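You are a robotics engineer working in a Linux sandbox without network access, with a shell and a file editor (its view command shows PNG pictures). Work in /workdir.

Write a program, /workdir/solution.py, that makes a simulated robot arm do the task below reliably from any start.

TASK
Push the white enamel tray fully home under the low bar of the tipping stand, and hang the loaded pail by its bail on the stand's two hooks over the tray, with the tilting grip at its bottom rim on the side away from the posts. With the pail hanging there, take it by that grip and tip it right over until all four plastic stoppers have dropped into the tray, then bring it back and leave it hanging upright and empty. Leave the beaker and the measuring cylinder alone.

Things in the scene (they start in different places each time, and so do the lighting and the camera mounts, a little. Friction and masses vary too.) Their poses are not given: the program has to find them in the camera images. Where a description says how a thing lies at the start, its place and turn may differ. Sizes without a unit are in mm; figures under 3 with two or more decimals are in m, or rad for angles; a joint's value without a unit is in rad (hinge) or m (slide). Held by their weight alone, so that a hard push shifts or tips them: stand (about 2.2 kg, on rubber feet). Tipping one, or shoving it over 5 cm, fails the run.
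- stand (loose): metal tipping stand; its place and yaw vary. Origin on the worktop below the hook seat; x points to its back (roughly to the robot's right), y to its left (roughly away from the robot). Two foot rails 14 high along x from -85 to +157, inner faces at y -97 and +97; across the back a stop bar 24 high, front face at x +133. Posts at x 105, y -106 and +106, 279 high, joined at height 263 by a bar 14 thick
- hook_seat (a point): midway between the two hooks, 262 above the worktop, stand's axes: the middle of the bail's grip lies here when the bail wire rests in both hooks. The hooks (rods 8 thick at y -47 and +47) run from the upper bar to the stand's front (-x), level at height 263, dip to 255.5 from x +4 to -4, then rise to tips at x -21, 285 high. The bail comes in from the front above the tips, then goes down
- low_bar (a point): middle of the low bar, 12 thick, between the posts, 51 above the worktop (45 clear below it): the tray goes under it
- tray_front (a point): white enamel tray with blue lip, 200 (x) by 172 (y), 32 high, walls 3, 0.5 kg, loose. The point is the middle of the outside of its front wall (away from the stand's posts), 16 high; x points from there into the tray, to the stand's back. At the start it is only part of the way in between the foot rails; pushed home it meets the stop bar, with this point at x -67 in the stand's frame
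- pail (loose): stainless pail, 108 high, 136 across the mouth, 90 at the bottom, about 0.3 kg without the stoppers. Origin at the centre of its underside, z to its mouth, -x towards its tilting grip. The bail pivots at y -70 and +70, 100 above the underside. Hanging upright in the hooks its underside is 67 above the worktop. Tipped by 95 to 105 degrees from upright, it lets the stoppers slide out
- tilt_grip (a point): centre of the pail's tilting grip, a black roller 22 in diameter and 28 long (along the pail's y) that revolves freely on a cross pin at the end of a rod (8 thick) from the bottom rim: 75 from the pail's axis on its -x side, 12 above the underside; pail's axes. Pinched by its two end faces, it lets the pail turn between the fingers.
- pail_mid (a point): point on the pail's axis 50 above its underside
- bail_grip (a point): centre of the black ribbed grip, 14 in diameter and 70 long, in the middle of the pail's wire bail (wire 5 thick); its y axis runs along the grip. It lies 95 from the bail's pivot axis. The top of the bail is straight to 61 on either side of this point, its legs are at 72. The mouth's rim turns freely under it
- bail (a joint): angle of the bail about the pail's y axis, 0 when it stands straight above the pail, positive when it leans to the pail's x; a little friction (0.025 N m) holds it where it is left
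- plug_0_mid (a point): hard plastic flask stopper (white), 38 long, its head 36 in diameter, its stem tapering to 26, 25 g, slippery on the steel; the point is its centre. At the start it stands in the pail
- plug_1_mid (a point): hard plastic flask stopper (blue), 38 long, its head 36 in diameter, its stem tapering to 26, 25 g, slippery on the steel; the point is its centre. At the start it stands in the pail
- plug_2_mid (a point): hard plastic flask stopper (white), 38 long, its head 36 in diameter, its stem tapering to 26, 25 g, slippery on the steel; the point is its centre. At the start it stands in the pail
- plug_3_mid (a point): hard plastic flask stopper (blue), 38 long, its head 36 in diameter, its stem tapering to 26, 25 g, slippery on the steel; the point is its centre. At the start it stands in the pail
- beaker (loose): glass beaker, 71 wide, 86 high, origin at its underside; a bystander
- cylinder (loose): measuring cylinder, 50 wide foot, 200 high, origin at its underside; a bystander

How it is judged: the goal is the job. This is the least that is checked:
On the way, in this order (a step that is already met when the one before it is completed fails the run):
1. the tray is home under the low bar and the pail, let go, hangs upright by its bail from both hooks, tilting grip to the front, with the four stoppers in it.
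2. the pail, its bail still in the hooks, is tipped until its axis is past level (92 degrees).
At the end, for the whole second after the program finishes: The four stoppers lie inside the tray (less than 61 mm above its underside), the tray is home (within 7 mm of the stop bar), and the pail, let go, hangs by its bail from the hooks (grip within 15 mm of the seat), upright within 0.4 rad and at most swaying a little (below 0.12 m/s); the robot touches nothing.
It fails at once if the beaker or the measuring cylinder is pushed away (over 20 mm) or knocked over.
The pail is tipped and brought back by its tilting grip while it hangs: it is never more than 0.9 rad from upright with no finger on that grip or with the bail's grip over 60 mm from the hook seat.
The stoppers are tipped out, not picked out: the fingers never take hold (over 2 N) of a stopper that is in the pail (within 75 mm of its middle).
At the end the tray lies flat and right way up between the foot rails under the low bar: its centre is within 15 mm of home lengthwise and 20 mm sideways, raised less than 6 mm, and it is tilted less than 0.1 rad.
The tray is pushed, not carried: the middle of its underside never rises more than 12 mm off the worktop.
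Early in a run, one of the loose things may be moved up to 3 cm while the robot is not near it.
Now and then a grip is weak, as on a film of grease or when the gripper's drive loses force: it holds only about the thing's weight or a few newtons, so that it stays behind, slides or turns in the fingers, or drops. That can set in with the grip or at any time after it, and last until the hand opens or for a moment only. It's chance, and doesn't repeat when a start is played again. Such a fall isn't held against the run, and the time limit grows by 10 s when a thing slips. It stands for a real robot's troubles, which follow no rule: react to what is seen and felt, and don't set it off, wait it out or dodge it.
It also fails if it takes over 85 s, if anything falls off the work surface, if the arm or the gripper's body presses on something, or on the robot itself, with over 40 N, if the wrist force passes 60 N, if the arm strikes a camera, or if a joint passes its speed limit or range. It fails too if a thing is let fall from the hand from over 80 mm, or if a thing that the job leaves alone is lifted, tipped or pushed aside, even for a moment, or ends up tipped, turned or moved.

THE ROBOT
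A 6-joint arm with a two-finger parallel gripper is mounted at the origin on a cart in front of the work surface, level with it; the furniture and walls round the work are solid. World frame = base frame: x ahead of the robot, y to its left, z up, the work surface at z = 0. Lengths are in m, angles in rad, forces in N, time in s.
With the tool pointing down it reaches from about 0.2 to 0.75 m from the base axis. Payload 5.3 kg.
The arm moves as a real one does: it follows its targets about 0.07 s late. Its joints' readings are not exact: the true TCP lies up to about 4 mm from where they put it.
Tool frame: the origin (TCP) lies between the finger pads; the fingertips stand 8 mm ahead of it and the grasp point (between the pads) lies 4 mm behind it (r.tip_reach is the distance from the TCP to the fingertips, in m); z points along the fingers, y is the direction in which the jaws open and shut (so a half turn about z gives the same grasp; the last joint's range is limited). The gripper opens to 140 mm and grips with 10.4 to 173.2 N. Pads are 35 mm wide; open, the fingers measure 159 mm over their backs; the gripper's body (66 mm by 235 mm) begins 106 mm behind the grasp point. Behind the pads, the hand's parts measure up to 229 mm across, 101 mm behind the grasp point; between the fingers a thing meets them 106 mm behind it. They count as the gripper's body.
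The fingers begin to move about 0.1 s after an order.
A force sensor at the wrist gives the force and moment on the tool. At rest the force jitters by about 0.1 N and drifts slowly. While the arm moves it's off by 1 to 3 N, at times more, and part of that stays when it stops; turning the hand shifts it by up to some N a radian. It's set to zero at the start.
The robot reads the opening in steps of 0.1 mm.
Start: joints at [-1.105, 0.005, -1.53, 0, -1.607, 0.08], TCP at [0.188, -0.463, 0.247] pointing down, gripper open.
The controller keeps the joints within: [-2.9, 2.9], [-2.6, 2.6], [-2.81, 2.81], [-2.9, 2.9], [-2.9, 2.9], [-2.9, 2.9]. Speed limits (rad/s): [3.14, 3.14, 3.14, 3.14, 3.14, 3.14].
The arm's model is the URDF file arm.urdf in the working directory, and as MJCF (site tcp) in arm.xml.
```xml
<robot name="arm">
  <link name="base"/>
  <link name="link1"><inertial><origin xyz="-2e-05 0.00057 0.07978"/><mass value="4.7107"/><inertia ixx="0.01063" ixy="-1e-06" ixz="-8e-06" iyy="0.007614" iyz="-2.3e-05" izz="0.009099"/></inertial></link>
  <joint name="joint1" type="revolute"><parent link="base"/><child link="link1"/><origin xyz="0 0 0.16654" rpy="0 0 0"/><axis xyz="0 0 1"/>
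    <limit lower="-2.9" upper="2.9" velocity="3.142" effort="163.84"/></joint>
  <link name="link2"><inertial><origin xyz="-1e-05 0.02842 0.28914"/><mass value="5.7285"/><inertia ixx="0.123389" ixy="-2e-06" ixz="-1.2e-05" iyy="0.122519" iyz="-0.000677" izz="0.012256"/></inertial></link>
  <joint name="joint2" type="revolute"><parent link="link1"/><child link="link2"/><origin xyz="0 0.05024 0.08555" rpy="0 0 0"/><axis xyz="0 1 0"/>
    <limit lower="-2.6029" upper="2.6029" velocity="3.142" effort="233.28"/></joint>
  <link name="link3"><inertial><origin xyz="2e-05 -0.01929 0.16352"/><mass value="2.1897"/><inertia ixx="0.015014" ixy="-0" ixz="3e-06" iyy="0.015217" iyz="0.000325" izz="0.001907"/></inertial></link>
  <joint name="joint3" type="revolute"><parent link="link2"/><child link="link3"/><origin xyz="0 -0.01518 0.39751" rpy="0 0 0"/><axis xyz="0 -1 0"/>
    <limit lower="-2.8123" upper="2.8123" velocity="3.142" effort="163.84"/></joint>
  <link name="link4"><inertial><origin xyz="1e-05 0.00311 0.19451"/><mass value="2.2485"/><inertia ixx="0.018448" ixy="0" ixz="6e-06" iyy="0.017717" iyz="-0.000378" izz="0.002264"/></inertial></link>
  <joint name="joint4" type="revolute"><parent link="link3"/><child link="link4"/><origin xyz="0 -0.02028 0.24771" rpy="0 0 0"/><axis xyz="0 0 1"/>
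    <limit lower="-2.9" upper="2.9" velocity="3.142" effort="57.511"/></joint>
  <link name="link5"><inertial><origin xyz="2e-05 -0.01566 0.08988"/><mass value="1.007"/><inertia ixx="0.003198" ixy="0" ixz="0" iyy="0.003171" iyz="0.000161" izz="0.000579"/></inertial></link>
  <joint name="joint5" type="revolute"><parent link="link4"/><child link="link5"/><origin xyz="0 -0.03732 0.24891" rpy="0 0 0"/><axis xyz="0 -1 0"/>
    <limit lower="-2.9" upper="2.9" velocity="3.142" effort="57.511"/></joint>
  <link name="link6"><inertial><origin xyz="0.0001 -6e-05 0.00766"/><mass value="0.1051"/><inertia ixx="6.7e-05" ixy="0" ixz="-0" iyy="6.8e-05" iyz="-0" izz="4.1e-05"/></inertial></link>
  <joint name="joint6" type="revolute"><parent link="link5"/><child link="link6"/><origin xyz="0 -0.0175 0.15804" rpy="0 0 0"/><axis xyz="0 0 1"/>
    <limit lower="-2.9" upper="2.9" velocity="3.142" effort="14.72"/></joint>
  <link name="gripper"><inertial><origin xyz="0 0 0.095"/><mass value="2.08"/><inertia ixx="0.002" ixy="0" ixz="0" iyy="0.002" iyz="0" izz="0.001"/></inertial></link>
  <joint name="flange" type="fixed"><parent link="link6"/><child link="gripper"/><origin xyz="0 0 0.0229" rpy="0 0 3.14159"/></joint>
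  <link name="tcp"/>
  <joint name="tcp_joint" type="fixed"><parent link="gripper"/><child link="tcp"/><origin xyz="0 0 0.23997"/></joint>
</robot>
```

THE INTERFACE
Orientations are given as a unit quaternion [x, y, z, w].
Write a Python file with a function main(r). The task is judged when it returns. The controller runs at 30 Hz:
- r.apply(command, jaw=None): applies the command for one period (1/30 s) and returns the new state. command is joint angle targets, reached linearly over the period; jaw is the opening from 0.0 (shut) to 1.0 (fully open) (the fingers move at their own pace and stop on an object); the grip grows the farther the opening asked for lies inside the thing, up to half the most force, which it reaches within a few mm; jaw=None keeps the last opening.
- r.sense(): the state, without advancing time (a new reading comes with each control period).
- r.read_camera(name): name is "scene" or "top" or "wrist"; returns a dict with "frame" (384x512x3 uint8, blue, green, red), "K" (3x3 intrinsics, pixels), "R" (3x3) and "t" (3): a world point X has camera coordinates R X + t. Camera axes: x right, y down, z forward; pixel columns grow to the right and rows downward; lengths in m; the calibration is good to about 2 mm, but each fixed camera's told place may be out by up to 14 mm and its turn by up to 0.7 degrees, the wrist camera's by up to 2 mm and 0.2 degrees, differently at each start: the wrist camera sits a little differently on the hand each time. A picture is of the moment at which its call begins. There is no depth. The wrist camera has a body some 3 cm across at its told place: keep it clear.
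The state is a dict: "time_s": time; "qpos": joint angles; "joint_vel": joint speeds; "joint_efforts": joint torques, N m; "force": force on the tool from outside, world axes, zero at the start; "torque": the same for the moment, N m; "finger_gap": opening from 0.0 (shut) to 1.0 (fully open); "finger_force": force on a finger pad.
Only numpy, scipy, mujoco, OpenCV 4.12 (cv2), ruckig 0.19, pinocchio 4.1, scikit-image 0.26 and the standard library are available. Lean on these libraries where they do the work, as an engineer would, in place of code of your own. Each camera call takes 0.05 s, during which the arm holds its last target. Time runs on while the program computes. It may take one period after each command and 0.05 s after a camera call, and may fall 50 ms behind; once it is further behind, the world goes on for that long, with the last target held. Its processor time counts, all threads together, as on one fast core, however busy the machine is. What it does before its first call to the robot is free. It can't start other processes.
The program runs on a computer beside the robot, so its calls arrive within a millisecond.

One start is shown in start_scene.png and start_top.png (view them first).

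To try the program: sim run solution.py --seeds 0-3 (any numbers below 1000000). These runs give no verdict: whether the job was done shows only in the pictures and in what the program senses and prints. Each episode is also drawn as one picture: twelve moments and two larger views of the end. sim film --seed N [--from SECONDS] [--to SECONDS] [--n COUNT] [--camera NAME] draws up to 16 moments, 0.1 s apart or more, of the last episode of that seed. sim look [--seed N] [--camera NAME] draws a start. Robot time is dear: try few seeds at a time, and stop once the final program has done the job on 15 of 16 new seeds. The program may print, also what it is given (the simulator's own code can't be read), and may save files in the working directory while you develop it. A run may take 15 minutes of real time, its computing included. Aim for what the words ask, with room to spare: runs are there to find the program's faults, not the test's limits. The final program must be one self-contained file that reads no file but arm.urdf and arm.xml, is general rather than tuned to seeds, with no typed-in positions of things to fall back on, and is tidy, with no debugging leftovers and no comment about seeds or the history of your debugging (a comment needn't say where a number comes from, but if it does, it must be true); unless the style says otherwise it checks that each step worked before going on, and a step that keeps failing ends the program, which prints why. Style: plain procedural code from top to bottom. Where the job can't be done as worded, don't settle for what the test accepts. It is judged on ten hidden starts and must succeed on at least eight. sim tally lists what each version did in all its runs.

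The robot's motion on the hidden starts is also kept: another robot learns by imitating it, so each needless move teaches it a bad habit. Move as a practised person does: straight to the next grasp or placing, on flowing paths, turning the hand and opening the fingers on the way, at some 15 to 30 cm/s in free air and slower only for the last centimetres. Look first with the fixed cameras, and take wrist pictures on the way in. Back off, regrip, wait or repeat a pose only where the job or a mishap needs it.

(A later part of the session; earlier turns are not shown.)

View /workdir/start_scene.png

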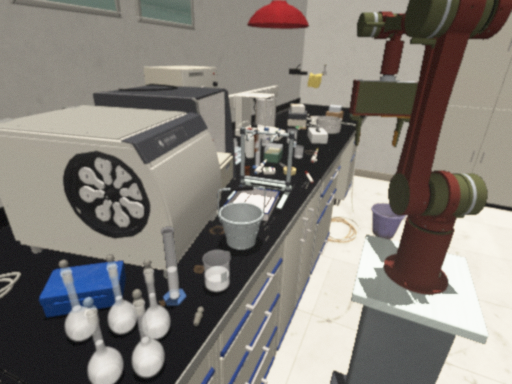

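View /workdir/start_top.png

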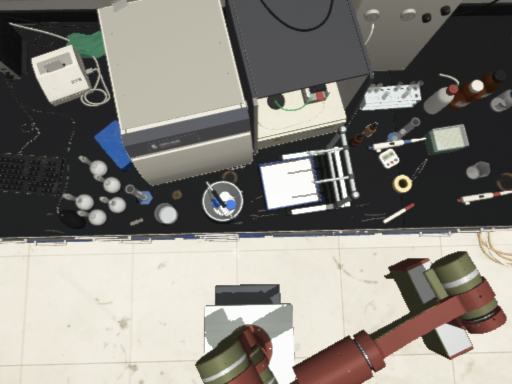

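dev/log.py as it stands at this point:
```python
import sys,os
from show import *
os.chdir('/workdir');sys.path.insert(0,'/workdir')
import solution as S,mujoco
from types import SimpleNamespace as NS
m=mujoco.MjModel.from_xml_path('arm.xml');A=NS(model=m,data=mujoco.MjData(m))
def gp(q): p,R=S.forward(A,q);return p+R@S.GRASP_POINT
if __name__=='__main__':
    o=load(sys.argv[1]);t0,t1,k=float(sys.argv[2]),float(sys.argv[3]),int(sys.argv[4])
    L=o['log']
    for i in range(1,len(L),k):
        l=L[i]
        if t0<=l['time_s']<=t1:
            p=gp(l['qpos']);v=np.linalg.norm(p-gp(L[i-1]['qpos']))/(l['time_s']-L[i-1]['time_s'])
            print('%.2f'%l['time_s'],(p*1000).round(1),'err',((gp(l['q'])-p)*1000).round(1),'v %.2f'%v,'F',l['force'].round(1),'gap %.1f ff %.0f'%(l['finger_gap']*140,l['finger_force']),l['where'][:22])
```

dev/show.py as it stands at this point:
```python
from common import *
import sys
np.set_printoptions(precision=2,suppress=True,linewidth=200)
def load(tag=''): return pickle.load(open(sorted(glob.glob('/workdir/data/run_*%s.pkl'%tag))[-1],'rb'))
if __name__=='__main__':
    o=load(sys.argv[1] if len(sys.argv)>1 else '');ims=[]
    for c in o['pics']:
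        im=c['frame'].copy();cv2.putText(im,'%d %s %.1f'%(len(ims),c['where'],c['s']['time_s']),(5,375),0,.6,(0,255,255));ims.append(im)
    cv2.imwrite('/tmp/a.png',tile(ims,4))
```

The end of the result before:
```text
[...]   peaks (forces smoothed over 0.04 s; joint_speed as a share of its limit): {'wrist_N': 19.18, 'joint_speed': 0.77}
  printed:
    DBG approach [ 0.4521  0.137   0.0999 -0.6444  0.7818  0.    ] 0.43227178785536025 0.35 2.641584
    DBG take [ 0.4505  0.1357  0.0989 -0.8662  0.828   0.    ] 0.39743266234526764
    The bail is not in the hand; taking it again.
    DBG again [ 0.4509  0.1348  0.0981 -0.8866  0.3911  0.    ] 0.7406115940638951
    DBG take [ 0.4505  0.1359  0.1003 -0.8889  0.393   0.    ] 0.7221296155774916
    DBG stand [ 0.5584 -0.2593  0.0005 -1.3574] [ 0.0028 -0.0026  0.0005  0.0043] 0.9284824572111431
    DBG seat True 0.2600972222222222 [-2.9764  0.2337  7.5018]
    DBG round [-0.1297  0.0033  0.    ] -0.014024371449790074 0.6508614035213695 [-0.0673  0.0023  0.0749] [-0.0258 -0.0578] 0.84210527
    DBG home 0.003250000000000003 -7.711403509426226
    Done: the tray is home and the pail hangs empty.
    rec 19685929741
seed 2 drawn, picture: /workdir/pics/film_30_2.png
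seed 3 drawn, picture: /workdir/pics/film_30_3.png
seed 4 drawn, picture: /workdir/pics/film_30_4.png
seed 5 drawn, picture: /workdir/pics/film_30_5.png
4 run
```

```bash
cd /workdir/dev; cat > cmp.py <<'E'
from show import *
# rows of selected pictures from several runs
sel=sys.argv[1].split(',');ims=[]
for tag in sys.argv[2:]:
    o=load(tag)
    for w in sel:
        name,_,k=w.partition(':');c=[c for c in o['pics'] if c['where']==name]
        if not c: ims.append(np.zeros((310,512,3),'u1'));continue
        c=c[int(k or 0)];im=c['frame'][:310].copy();cv2.putText(im,'%s %s %.1f'%(tag[-5:],c['where'],c['s']['time_s']),(5,302),0,.5,(0,255,255));ims.append(im)
cv2.imwrite('/tmp/a.png',tile(ims,4))
E
python3 cmp.py approach_pail,come_round,tip,empty_pail:-1 19686328765 19686337710 19686238570 19685929741; python3 log.py 19686328765 7.2 9.2 1;python3 log.py 19686328765 11.5 15.5 2
```

View /tmp/a.png

```text
7.22 [ 565.6 -264.7  308.6] err [ 0.7 -4.9  0. ] v 0.11 F [ 0.1 -0.3 -4.6] gap 12.8 ff 87 hang_pail/carry/run/st
7.25 [ 565.9 -268.   308.5] err [ 0.6 -3.9  0.1] v 0.10 F [-0.4 -0.8 -4.2] gap 12.8 ff 87 hang_pail/feel_for/run
7.28 [ 566.1 -270.8  308.4] err [ 0.6 -2.9  0.1] v 0.08 F [-0.2 -1.  -3.7] gap 12.8 ff 87 hang_pail/feel_for/run
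7.32 [ 566.3 -273.1  308.3] err [ 0.5 -2.  -0.1] v 0.07 F [-0.9 -0.9 -4.6] gap 12.8 ff 87 hang_pail/feel_for/run
7.35 [ 566.5 -274.8  308.1] err [ 0.4 -1.  -0.5] v 0.05 F [-0.5 -0.1 -4.4] gap 12.8 ff 87 hang_pail/feel_for/run
7.38 [ 566.5 -275.9  307.8] err [ 0.4 -0.4 -0.9] v 0.04 F [ 0.4 -0.4 -4.2] gap 12.8 ff 87 hang_pail/feel_for/run
7.42 [ 566.3 -276.5  307.4] err [ 0.6  0.1 -1.5] v 0.02 F [-0.5 -0.  -5.5] gap 12.8 ff 87 hang_pail/feel_for/run
7.45 [ 566.2 -276.8  307.2] err [ 0.8  0.3 -2.5] v 0.01 F [-0.1 -0.  -5.4] gap 12.8 ff 87 hang_pail/feel_for/run
7.48 [ 566.2 -276.9  307.2] err [ 0.8  0.4 -4. ] v 0.00 F [-0.1  0.4 -3.5] gap 12.8 ff 87 hang_pail/feel_for/run
7.52 [ 565.9 -276.8  306.7] err [ 1.1  0.2 -4.9] v 0.02 F [-0.8  1.7 -2. ] gap 12.8 ff 87 hang_pail/feel_for/run
7.55 [ 565.8 -276.7  305.1] err [ 1.1  0.2 -4.9] v 0.05 F [-0.8  0.6 -3.1] gap 12.8 ff 87 hang_pail/feel_for/run
7.58 [ 566.1 -276.8  303. ] err [ 0.9  0.3 -4.3] v 0.06 F [ 0.1  0.6 -3.3] gap 12.8 ff 87 hang_pail/feel_for/run
7.62 [ 566.4 -277.   300.7] err [ 0.6  0.4 -3.4] v 0.07 F [ 0.2  0.  -3.8] gap 12.8 ff 87 hang_pail/feel_for/run
7.65 [ 566.6 -277.   298.3] err [ 0.4  0.5 -2.5] v 0.07 F [-0.1  0.1 -4.4] gap 12.8 ff 87 hang_pail/feel_for/run
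7.68 [ 566.7 -277.1  295.9] err [ 0.3  0.6 -1.6] v 0.07 F [ 0.1 -0.1 -4.4] gap 12.8 ff 87 hang_pail/feel_for/run
7.72 [ 566.7 -277.1  293.5] err [ 0.2  0.6 -0.7] v 0.07 F [-0.   0.4 -5. ] gap 12.8 ff 87 hang_pail/feel_for/run
7.75 [ 566.7 -277.1  291.2] err [0.2 0.6 0.1] v 0.07 F [ 0.1  0.6 -6. ] gap 12.8 ff 87 hang_pail/feel_for/run
7.78 [ 566.7 -277.1  289.3] err [0.3 0.6 0.5] v 0.06 F [-0.8  0.7 -5.5] gap 12.8 ff 87 hang_pail/feel_for/run
7.82 [ 566.7 -277.1  287.7] err [0.3 0.6 0.6] v 0.05 F [-0.5  0.6 -4.7] gap 12.8 ff 87 hang_pail/feel_for/run
7.85 [ 566.6 -277.1  286.3] err [0.3 0.5 0.4] v 0.04 F [-0.6  0.2 -4.9] gap 12.8 ff 87 hang_pail/feel_for/run
7.88 [ 566.6 -277.1  285.1] err [0.3 0.6 0.1] v 0.04 F [-0.4  0.  -4.5] gap 12.8 ff 87 hang_pail/feel_for/run
7.92 [ 566.6 -277.1  284. ] err [ 0.3  0.5 -0.2] v 0.03 F [-0.2  0.3 -4.4] gap 12.8 ff 87 hang_pail/feel_for/run
7.95 [ 566.6 -277.1  282.8] err [ 0.3  0.6 -0.6] v 0.03 F [-0.5  0.3 -4.3] gap 12.8 ff 87 hang_pail/feel_for/run
7.98 [ 566.6 -277.1  281.7] err [ 0.3  0.6 -0.9] v 0.03 F [-0.2  0.6 -4. ] gap 12.8 ff 87 hang_pail/feel_for/run
8.02 [ 566.6 -277.1  280.5] err [ 0.3  0.5 -1.3] v 0.03 F [-0.1  0.5 -4.1] gap 12.8 ff 87 hang_pail/feel_for/run
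8.05 [ 566.6 -277.1  279.3] err [ 0.3  0.5 -1.6] v 0.04 F [-0.  1. -4.] gap 12.8 ff 87 hang_pail/feel_for/run
8.08 [ 566.6 -277.1  278.1] err [ 0.3  0.5 -1.8] v 0.04 F [-0.4  1.  -3.8] gap 12.8 ff 87 hang_pail/feel_for/run
8.12 [ 566.6 -277.1  276.8] err [ 0.3  0.6 -2.1] v 0.04 F [ 0.   0.8 -3.8] gap 12.8 ff 87 hang_pail/feel_for/run
8.15 [ 566.6 -277.1  275.5] err [ 0.3  0.5 -2.2] v 0.04 F [-0.   0.2 -4.1] gap 12.8 ff 87 hang_pail/feel_for/run
8.18 [ 566.6 -277.1  274.1] err [ 0.3  0.6 -2.4] v 0.04 F [-0.2  0.2 -4.1] gap 12.8 ff 87 hang_pail/feel_for/run
8.22 [ 566.6 -277.1  272.8] err [ 0.3  0.6 -2.5] v 0.04 F [-0.4  0.5 -4.4] gap 12.8 ff 87 hang_pail/feel_for/run
8.25 [ 566.6 -277.1  271.3] err [ 0.3  0.5 -2.6] v 0.04 F [-0.2  0.9 -4.4] gap 12.8 ff 87 hang_pail/feel_for/run
8.28 [ 566.6 -277.1  269.9] err [ 0.3  0.5 -2.6] v 0.04 F [-0.4  0.6 -4.3] gap 12.8 ff 87 hang_pail/feel_for/run
8.32 [ 566.6 -277.1  268.5] err [ 0.3  0.6 -2.7] v 0.04 F [-0.   0.7 -4.5] gap 12.8 ff 87 hang_pail/feel_for/run
8.35 [ 566.6 -277.1  267. ] err [ 0.3  0.6 -2.7] v 0.04 F [-0.1  0.8 -4.2] gap 12.8 ff 87 hang_pail/feel_for/run
8.38 [ 566.6 -277.1  265.5] err [ 0.3  0.6 -2.7] v 0.04 F [-0.   0.6 -4.2] gap 12.8 ff 87 hang_pail/feel_for/run
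8.42 [ 566.7 -277.1  264. ] err [ 0.3  0.6 -2.8] v 0.04 F [ 0.4  0.3 -4.5] gap 12.8 ff 87 hang_pail/feel_for/run
8.45 [ 566.7 -277.1  262.5] err [ 0.3  0.6 -2.8] v 0.05 F [ 0.6  0.1 -4.6] gap 12.8 ff 87 hang_pail/feel_for/run
8.48 [ 566.7 -277.1  261. ] err [ 0.3  0.6 -2.8] v 0.04 F [ 0.4  0.2 -4.4] gap 12.8 ff 87 hang_pail/feel_for/run
8.52 [ 566.7 -277.1  259.5] err [ 0.3  0.6 -2.7] v 0.05 F [-0.2  0.2 -4.4] gap 12.8 ff 87 hang_pail/feel_for/run
8.55 [ 566.7 -277.1  258. ] err [ 0.3  0.6 -2.5] v 0.04 F [ 0.1  0.7 -4.8] gap 12.8 ff 87 hang_pail/feel_for/run
8.58 [ 566.7 -277.1  257.3] err [ 0.3  0.6 -2.9] v 0.02 F [-2.4  2.3 12.5] gap 12.8 ff 87 hang_pail/feel_for/run
8.62 [ 566.7 -277.1  257.2] err [ 0.2  0.6 -2.8] v 0.00 F [-3.2  2.4 12.8] gap 12.8 ff 87 hang_pail/feel_for/pau
8.65 [ 566.7 -277.1  257.2] err [ 0.2  0.6 -2.8] v 0.00 F [-2.9  2.3 11. ] gap 12.8 ff 87 hang_pail/feel_for/pau
8.68 [ 566.8 -277.1  257.3] err [ 0.2  0.6 -2.8] v 0.00 F [-2.8  2.3  9.8] gap 12.8 ff 87 hang_pail/let_go/step
8.72 [ 566.8 -277.1  257.3] err [ 0.2  0.6 -2.9] v 0.00 F [-2.8  2.2  9.1] gap 12.8 ff 87 hang_pail/let_go/step
8.75 [ 566.8 -277.1  257.3] err [ 0.2  0.6 -2.9] v 0.00 F [-2.9  2.2  8.9] gap 12.8 ff 87 hang_pail/let_go/step
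8.78 [ 566.9 -277.2  257.1] err [ 0.   0.7 -2.6] v 0.01 F [ 0.  -0.1 -0.9] gap 16.2 ff 0 hang_pail/let_go/step
8.82 [ 567.1 -277.2  256.8] err [-0.1  0.7 -2.4] v 0.01 F [0.4 0.5 0.1] gap 23.1 ff 0 hang_pail/let_go/step
8.85 [ 567.1 -277.3  256.7] err [-0.1  0.8 -2.2] v 0.00 F [-0.1  0.3 -0.1] gap 31.4 ff 0 come_round/run/step
8.88 [ 567.  -277.2  256.6] err [-0.   0.7 -1.9] v 0.00 F [-0.2  0.4 -0.2] gap 37.8 ff 0 come_round/run/step
8.92 [ 567.  -277.2  256.6] err [-0.   0.7 -1.5] v 0.00 F [0.2 0.5 0. ] gap 40.9 ff 0 come_round/run/step
8.95 [ 567.  -277.2  256.6] err [-0.   0.7 -0.5] v 0.00 F [ 0.1  0.4 -0.1] gap 42.5 ff 0 come_round/run/step
8.98 [ 567.  -277.2  256.6] err [-0.   0.7  0.9] v 0.00 F [0.1 0.5 0.1] gap 43.2 ff 0 come_round/run/step
9.02 [ 567.  -277.2  256.6] err [-0.1  0.7  3.1] v 0.00 F [-1.   0.9 -1.2] gap 43.6 ff 0 come_round/run/step
9.05 [ 567.4 -277.4  257.3] err [-0.5  0.9  5.2] v 0.03 F [ 1.1 -0.1 -2.9] gap 43.8 ff 0 come_round/run/step
9.08 [ 567.3 -277.4  259.6] err [-0.4  0.8  6.4] v 0.07 F [ 0.5  0.2 -2.8] gap 43.9 ff 0 come_round/run/step
9.12 [ 567.  -277.2  263.1] err [-0.1  0.7  6.8] v 0.10 F [-0.   0.4 -1.8] gap 43.9 ff 0 come_round/run/step
9.15 [ 566.8 -277.2  267.3] err [0.2 0.7 6.8] v 0.13 F [ 0.2 -0.1 -1.3] gap 44.0 ff 0 come_round/run/step
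9.18 [ 566.7 -277.1  271.9] err [0.2 0.6 6.6] v 0.14 F [ 0.2  0.9 -1.1] gap 44.0 ff 0 come_round/run/step
11.53 [ 549.9 -104.4   71.1] err [ -0.4   3.8 -19.6] v 0.28 F [ 0.1  0.2 -1.1] gap 0.4 ff 0 push_tray/run/step
11.60 [ 550.3 -103.2   55. ] err [ -0.5   3.8 -15.6] v 0.23 F [-0.5 -0.2 -2. ] gap 0.4 ff 0 push_tray/run/step
11.67 [ 550.7 -102.    43. ] err [ -0.7   3.3 -11.2] v 0.16 F [-0.1  0.3 -2.6] gap 0.4 ff 0 push_tray/run/step
11.73 [ 551.2 -100.9   35.6] err [-1.   2.5 -7.3] v 0.10 F [-0.1  0.8 -1.7] gap 0.4 ff 0 push_tray/run/step
11.80 [ 551.6 -100.1   32.1] err [-1.3  1.4 -4.6] v 0.04 F [-0.5  0.3 -0.4] gap 0.4 ff 0 push_tray/run/step
11.87 [551.6 -99.7  30.6] err [-1.3 -0.5 -3.1] v 0.02 F [0.4 0.2 1.1] gap 0.4 ff 0 push_tray/run/step
11.93 [550.9 -99.7  28.5] err [-0.5 -3.5 -1. ] v 0.03 F [-2.  -0.  -0.5] gap 0.4 ff 0 push_tray/run/step
12.00 [ 550.8 -101.5   27.4] err [-0.3 -6.4  0.1] v 0.04 F [-0.6  0.6  0.2] gap 0.4 ff 0 push_tray/run/step
12.07 [ 550.6 -106.1   26.9] err [ 0.  -8.   0.6] v 0.08 F [-0.4  0.8 -0.3] gap 0.4 ff 0 push_tray/run/step
12.13 [ 550.8 -112.3   26.9] err [ 0.1 -8.9  0.7] v 0.10 F [-0.   0.6 -0.7] gap 0.4 ff 0 push_tray/run/step
12.20 [ 551.2 -119.3   26.9] err [-0.1 -9.2  0.6] v 0.11 F [ 0.2 -0.6  0.3] gap 0.4 ff 0 push_tray/run/step
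12.27 [ 551.7 -126.2   27. ] err [-0.4 -9.7  0.6] v 0.11 F [0.2 2.3 0. ] gap 0.4 ff 2 push_tray/run/step
12.33 [ 552.  -133.5   26.9] err [-0.5 -9.7  0.6] v 0.11 F [ 0.   3.1 -0.1] gap 0.4 ff 1 push_tray/run/step
12.40 [ 552.2 -140.9   26.9] err [-0.4 -9.6  0.7] v 0.11 F [-0.6  3.4 -0. ] gap 0.4 ff 1 push_tray/run/step
12.47 [ 552.4 -148.4   26.8] err [-0.5 -9.5  0.7] v 0.11 F [-0.7  1.8 -0.7] gap 0.4 ff 1 push_tray/run/step
12.53 [ 552.7 -155.7   26.8] err [-0.5 -9.2  0.7] v 0.11 F [-0.4  2.2 -1.3] gap 0.4 ff 1 push_tray/run/step
12.60 [ 552.9 -162.8   26.8] err [-0.6 -8.3  0.7] v 0.10 F [-0.7  1.5 -1.1] gap 0.4 ff 1 push_tray/run/step
12.67 [ 553.1 -168.9   26.8] err [-0.7 -6.9  0.7] v 0.09 F [ 0.   1.5 -0.4] gap 0.4 ff 1 push_tray/run/step
12.73 [ 553.2 -173.6   26.8] err [-0.7 -5.2  0.7] v 0.07 F [ 0.9  1.7 -0.7] gap 0.4 ff 1 push_tray/run/step
12.80 [ 553.  -176.9   26.8] err [-0.4 -3.3  0.7] v 0.04 F [ 0.1  1.9 -1. ] gap 0.4 ff 1 push_tray/feel_for/run
12.87 [ 552.8 -178.8   26.8] err [-0.2 -1.9  0.7] v 0.02 F [-0.3  2.2 -0.9] gap 0.4 ff 1 push_tray/feel_for/run
12.93 [ 552.7 -179.7   26.9] err [ 0.  -1.4  0.6] v 0.01 F [-0.5  1.8 -1.6] gap 0.4 ff 1 push_tray/feel_for/run
13.00 [ 552.6 -180.4   27. ] err [ 0.2 -1.4  0.5] v 0.01 F [-0.4  2.1 -1.8] gap 0.4 ff 1 push_tray/feel_for/run
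13.07 [ 552.6 -181.4   27.1] err [ 0.3 -1.4  0.4] v 0.02 F [-0.3  2.2 -2. ] gap 0.4 ff 1 push_tray/feel_for/run
13.13 [ 552.7 -182.6   27.2] err [ 0.4 -1.2  0.3] v 0.02 F [-0.6  2.1 -1.6] gap 0.4 ff 1 push_tray/feel_for/run
13.20 [ 552.7 -183.8   27.3] err [ 0.6 -1.   0.2] v 0.02 F [-0.6  2.  -1.8] gap 0.4 ff 1 push_tray/feel_for/run
13.27 [ 552.6 -184.9   27.3] err [ 0.8 -0.8  0.2] v 0.02 F [-0.6  2.5 -1.6] gap 0.4 ff 1 push_tray/feel_for/run
13.33 [ 552.6 -186.1   27.3] err [ 1.  -0.7  0.2] v 0.02 F [-0.5  2.2 -1.6] gap 0.4 ff 1 push_tray/feel_for/run
13.40 [ 552.6 -187.    27.2] err [ 1.1 -0.8  0.3] v 0.01 F [ 0.   6.8 -0.8] gap 0.4 ff 4 push_tray/feel_for/run
13.47 [ 552.7 -187.1   27.2] err [ 1.  -0.6  0.3] v 0.00 F [-0.9  8.5  0.4] gap 0.4 ff 4 push_tray/feel_for/pau
13.53 [ 552.8 -187.1   27.2] err [ 0.9 -0.6  0.4] v 0.00 F [-0.7  8.  -0.6] gap 0.4 ff 4 empty_pail/run/step
13.60 [ 553.6 -187.    27.6] err [ 0.  -0.2  0.8] v 0.02 F [ 2.7 13.7 -1.6] gap 3.8 ff 7 empty_pail/run/step
13.67 [ 555.9 -186.3   29.1] err [-2.5  0.1  1.1] v 0.04 F [ 5.2 18.9 -1.7] gap 18.9 ff 9 empty_pail/run/step
13.73 [ 555.1 -186.    30.9] err [-1.9  1.4  2.2] v 0.03 F [ 2.  11.6 -2.8] gap 37.6 ff 5 empty_pail/run/step
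13.80 [ 553.6 -186.1   33.4] err [-0.7  3.2  2.7] v 0.05 F [-0.4  2.9 -2.3] gap 52.6 ff 2 empty_pail/run/step
13.87 [ 553.  -185.9   36.8] err [-0.3  4.6  2.1] v 0.05 F [-0.4 -0.5 -0.4] gap 56.6 ff 0 empty_pail/take_roller
13.93 [ 553.1 -185.1   40. ] err [-0.5  4.6  1.1] v 0.05 F [0.6 0.3 0.5] gap 57.6 ff 0 empty_pail/take_roller
14.00 [ 553.2 -184.6   42.2] err [-0.4  3.6  0.7] v 0.03 F [-0.2 -0.1  0.2] gap 58.0 ff 0 empty_pail/take_roller
14.07 [ 553.1 -184.9   43.9] err [0.4 2.1 1.5] v 0.03 F [-0.   0.3 -0.1] gap 58.0 ff 0 empty_pail/take_roller
14.13 [ 553.2 -186.    46. ] err [1.2 0.4 2.9] v 0.04 F [-0.5  0.4 -0.3] gap 58.0 ff 0 empty_pail/take_roller
14.20 [ 554.3 -187.5   49.6] err [ 1.2 -1.8  4. ] v 0.07 F [-1.1 -0.1 -0.5] gap 58.0 ff 0 empty_pail/take_roller
14.27 [ 556.1 -189.8   54.2] err [ 0.7 -3.6  4.4] v 0.09 F [-0.8  1.  -0.5] gap 58.0 ff 0 empty_pail/take_roller
14.33 [ 557.9 -193.1   59.5] err [ 0.2 -4.3  4.2] v 0.10 F [ 0.3  0.7 -0.3] gap 58.0 ff 0 empty_pail/take_roller
14.40 [ 559.4 -196.8   64.5] err [-0.2 -4.1  3.6] v 0.10 F [ 0.6 -0.8 -0.2] gap 58.0 ff 0 empty_pail/take_roller
14.47 [ 560.8 -200.1   68.9] err [-0.7 -3.4  2.5] v 0.08 F [ 0.2 -0.6  0.6] gap 58.0 ff 0 empty_pail/take_roller
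14.53 [ 561.7 -202.6   72.1] err [-1.1 -2.5  1.3] v 0.06 F [ 0.  -0.6 -0.1] gap 58.0 ff 0 empty_pail/take_roller
14.60 [ 562.  -204.2   74. ] err [-1.2 -1.6  0.3] v 0.03 F [ 0.5 -0.1  0.9] gap 58.0 ff 0 empty_pail/take_roller
14.67 [ 561.8 -205.    74.6] err [-1.  -1.  -0.1] v 0.01 F [0.7 0.1 0.6] gap 58.0 ff 0 empty_pail/take_roller
14.73 [ 561.4 -205.3   74.6] err [-0.6 -0.7 -0.1] v 0.01 F [ 0.  -0.1 -0. ] gap 58.0 ff 0 empty_pail/take_roller
14.80 [ 561.2 -205.4   74.5] err [-0.3 -0.5 -0. ] v 0.00 F [-0.2 -0.1 -0.3] gap 58.0 ff 0 empty_pail/take_roller
14.87 [ 561.1 -205.6   74.5] err [-0.2 -0.4 -0. ] v 0.00 F [ 0.  -0.1 -0.3] gap 47.9 ff 0 empty_pail/take_roller
14.93 [ 560.9 -205.7   74.5] err [-0.1 -0.3  0. ] v 0.00 F [-2.2 -0.  -0.6] gap 30.6 ff 0 empty_pail/take_roller
15.00 [ 560.7 -205.9   74.5] err [ 0.1 -0.1  0. ] v 0.00 F [-2.1  0.  -1. ] gap 27.6 ff 86 empty_pail/take_roller
15.12 [ 560.7 -206.    74.5] err [0.1 0.  0. ] v 0.00 F [-1.4  0.3 -0.9] gap 27.6 ff 86 empty_pail/tip/swing/r
15.18 [ 560.7 -206.    74.5] err [0.1 0.5 0.3] v 0.00 F [-1.1  0.  -0.5] gap 27.6 ff 86 empty_pail/tip/swing/r
15.25 [ 560.3 -205.6   74.5] err [0.3 1.5 1.5] v 0.01 F [-1.1 -0.3 -0.3] gap 27.6 ff 86 empty_pail/tip/swing/r
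15.32 [ 559.8 -204.1   75.1] err [0.4 2.9 3.3] v 0.03 F [-0.7 -0.4  0.2] gap 27.6 ff 86 empty_pail/tip/swing/r
15.38 [ 559.1 -201.    76.5] err [0.5 4.1 5.9] v 0.06 F [-0.3 -0.3 -0.4] gap 27.6 ff 86 empty_pail/tip/swing/r
15.45 [ 558.1 -196.3   78.7] err [0.8 4.8 9.2] v 0.09 F [-0.  -0.5 -1.7] gap 27.6 ff 86 empty_pail/tip/swing/r
```

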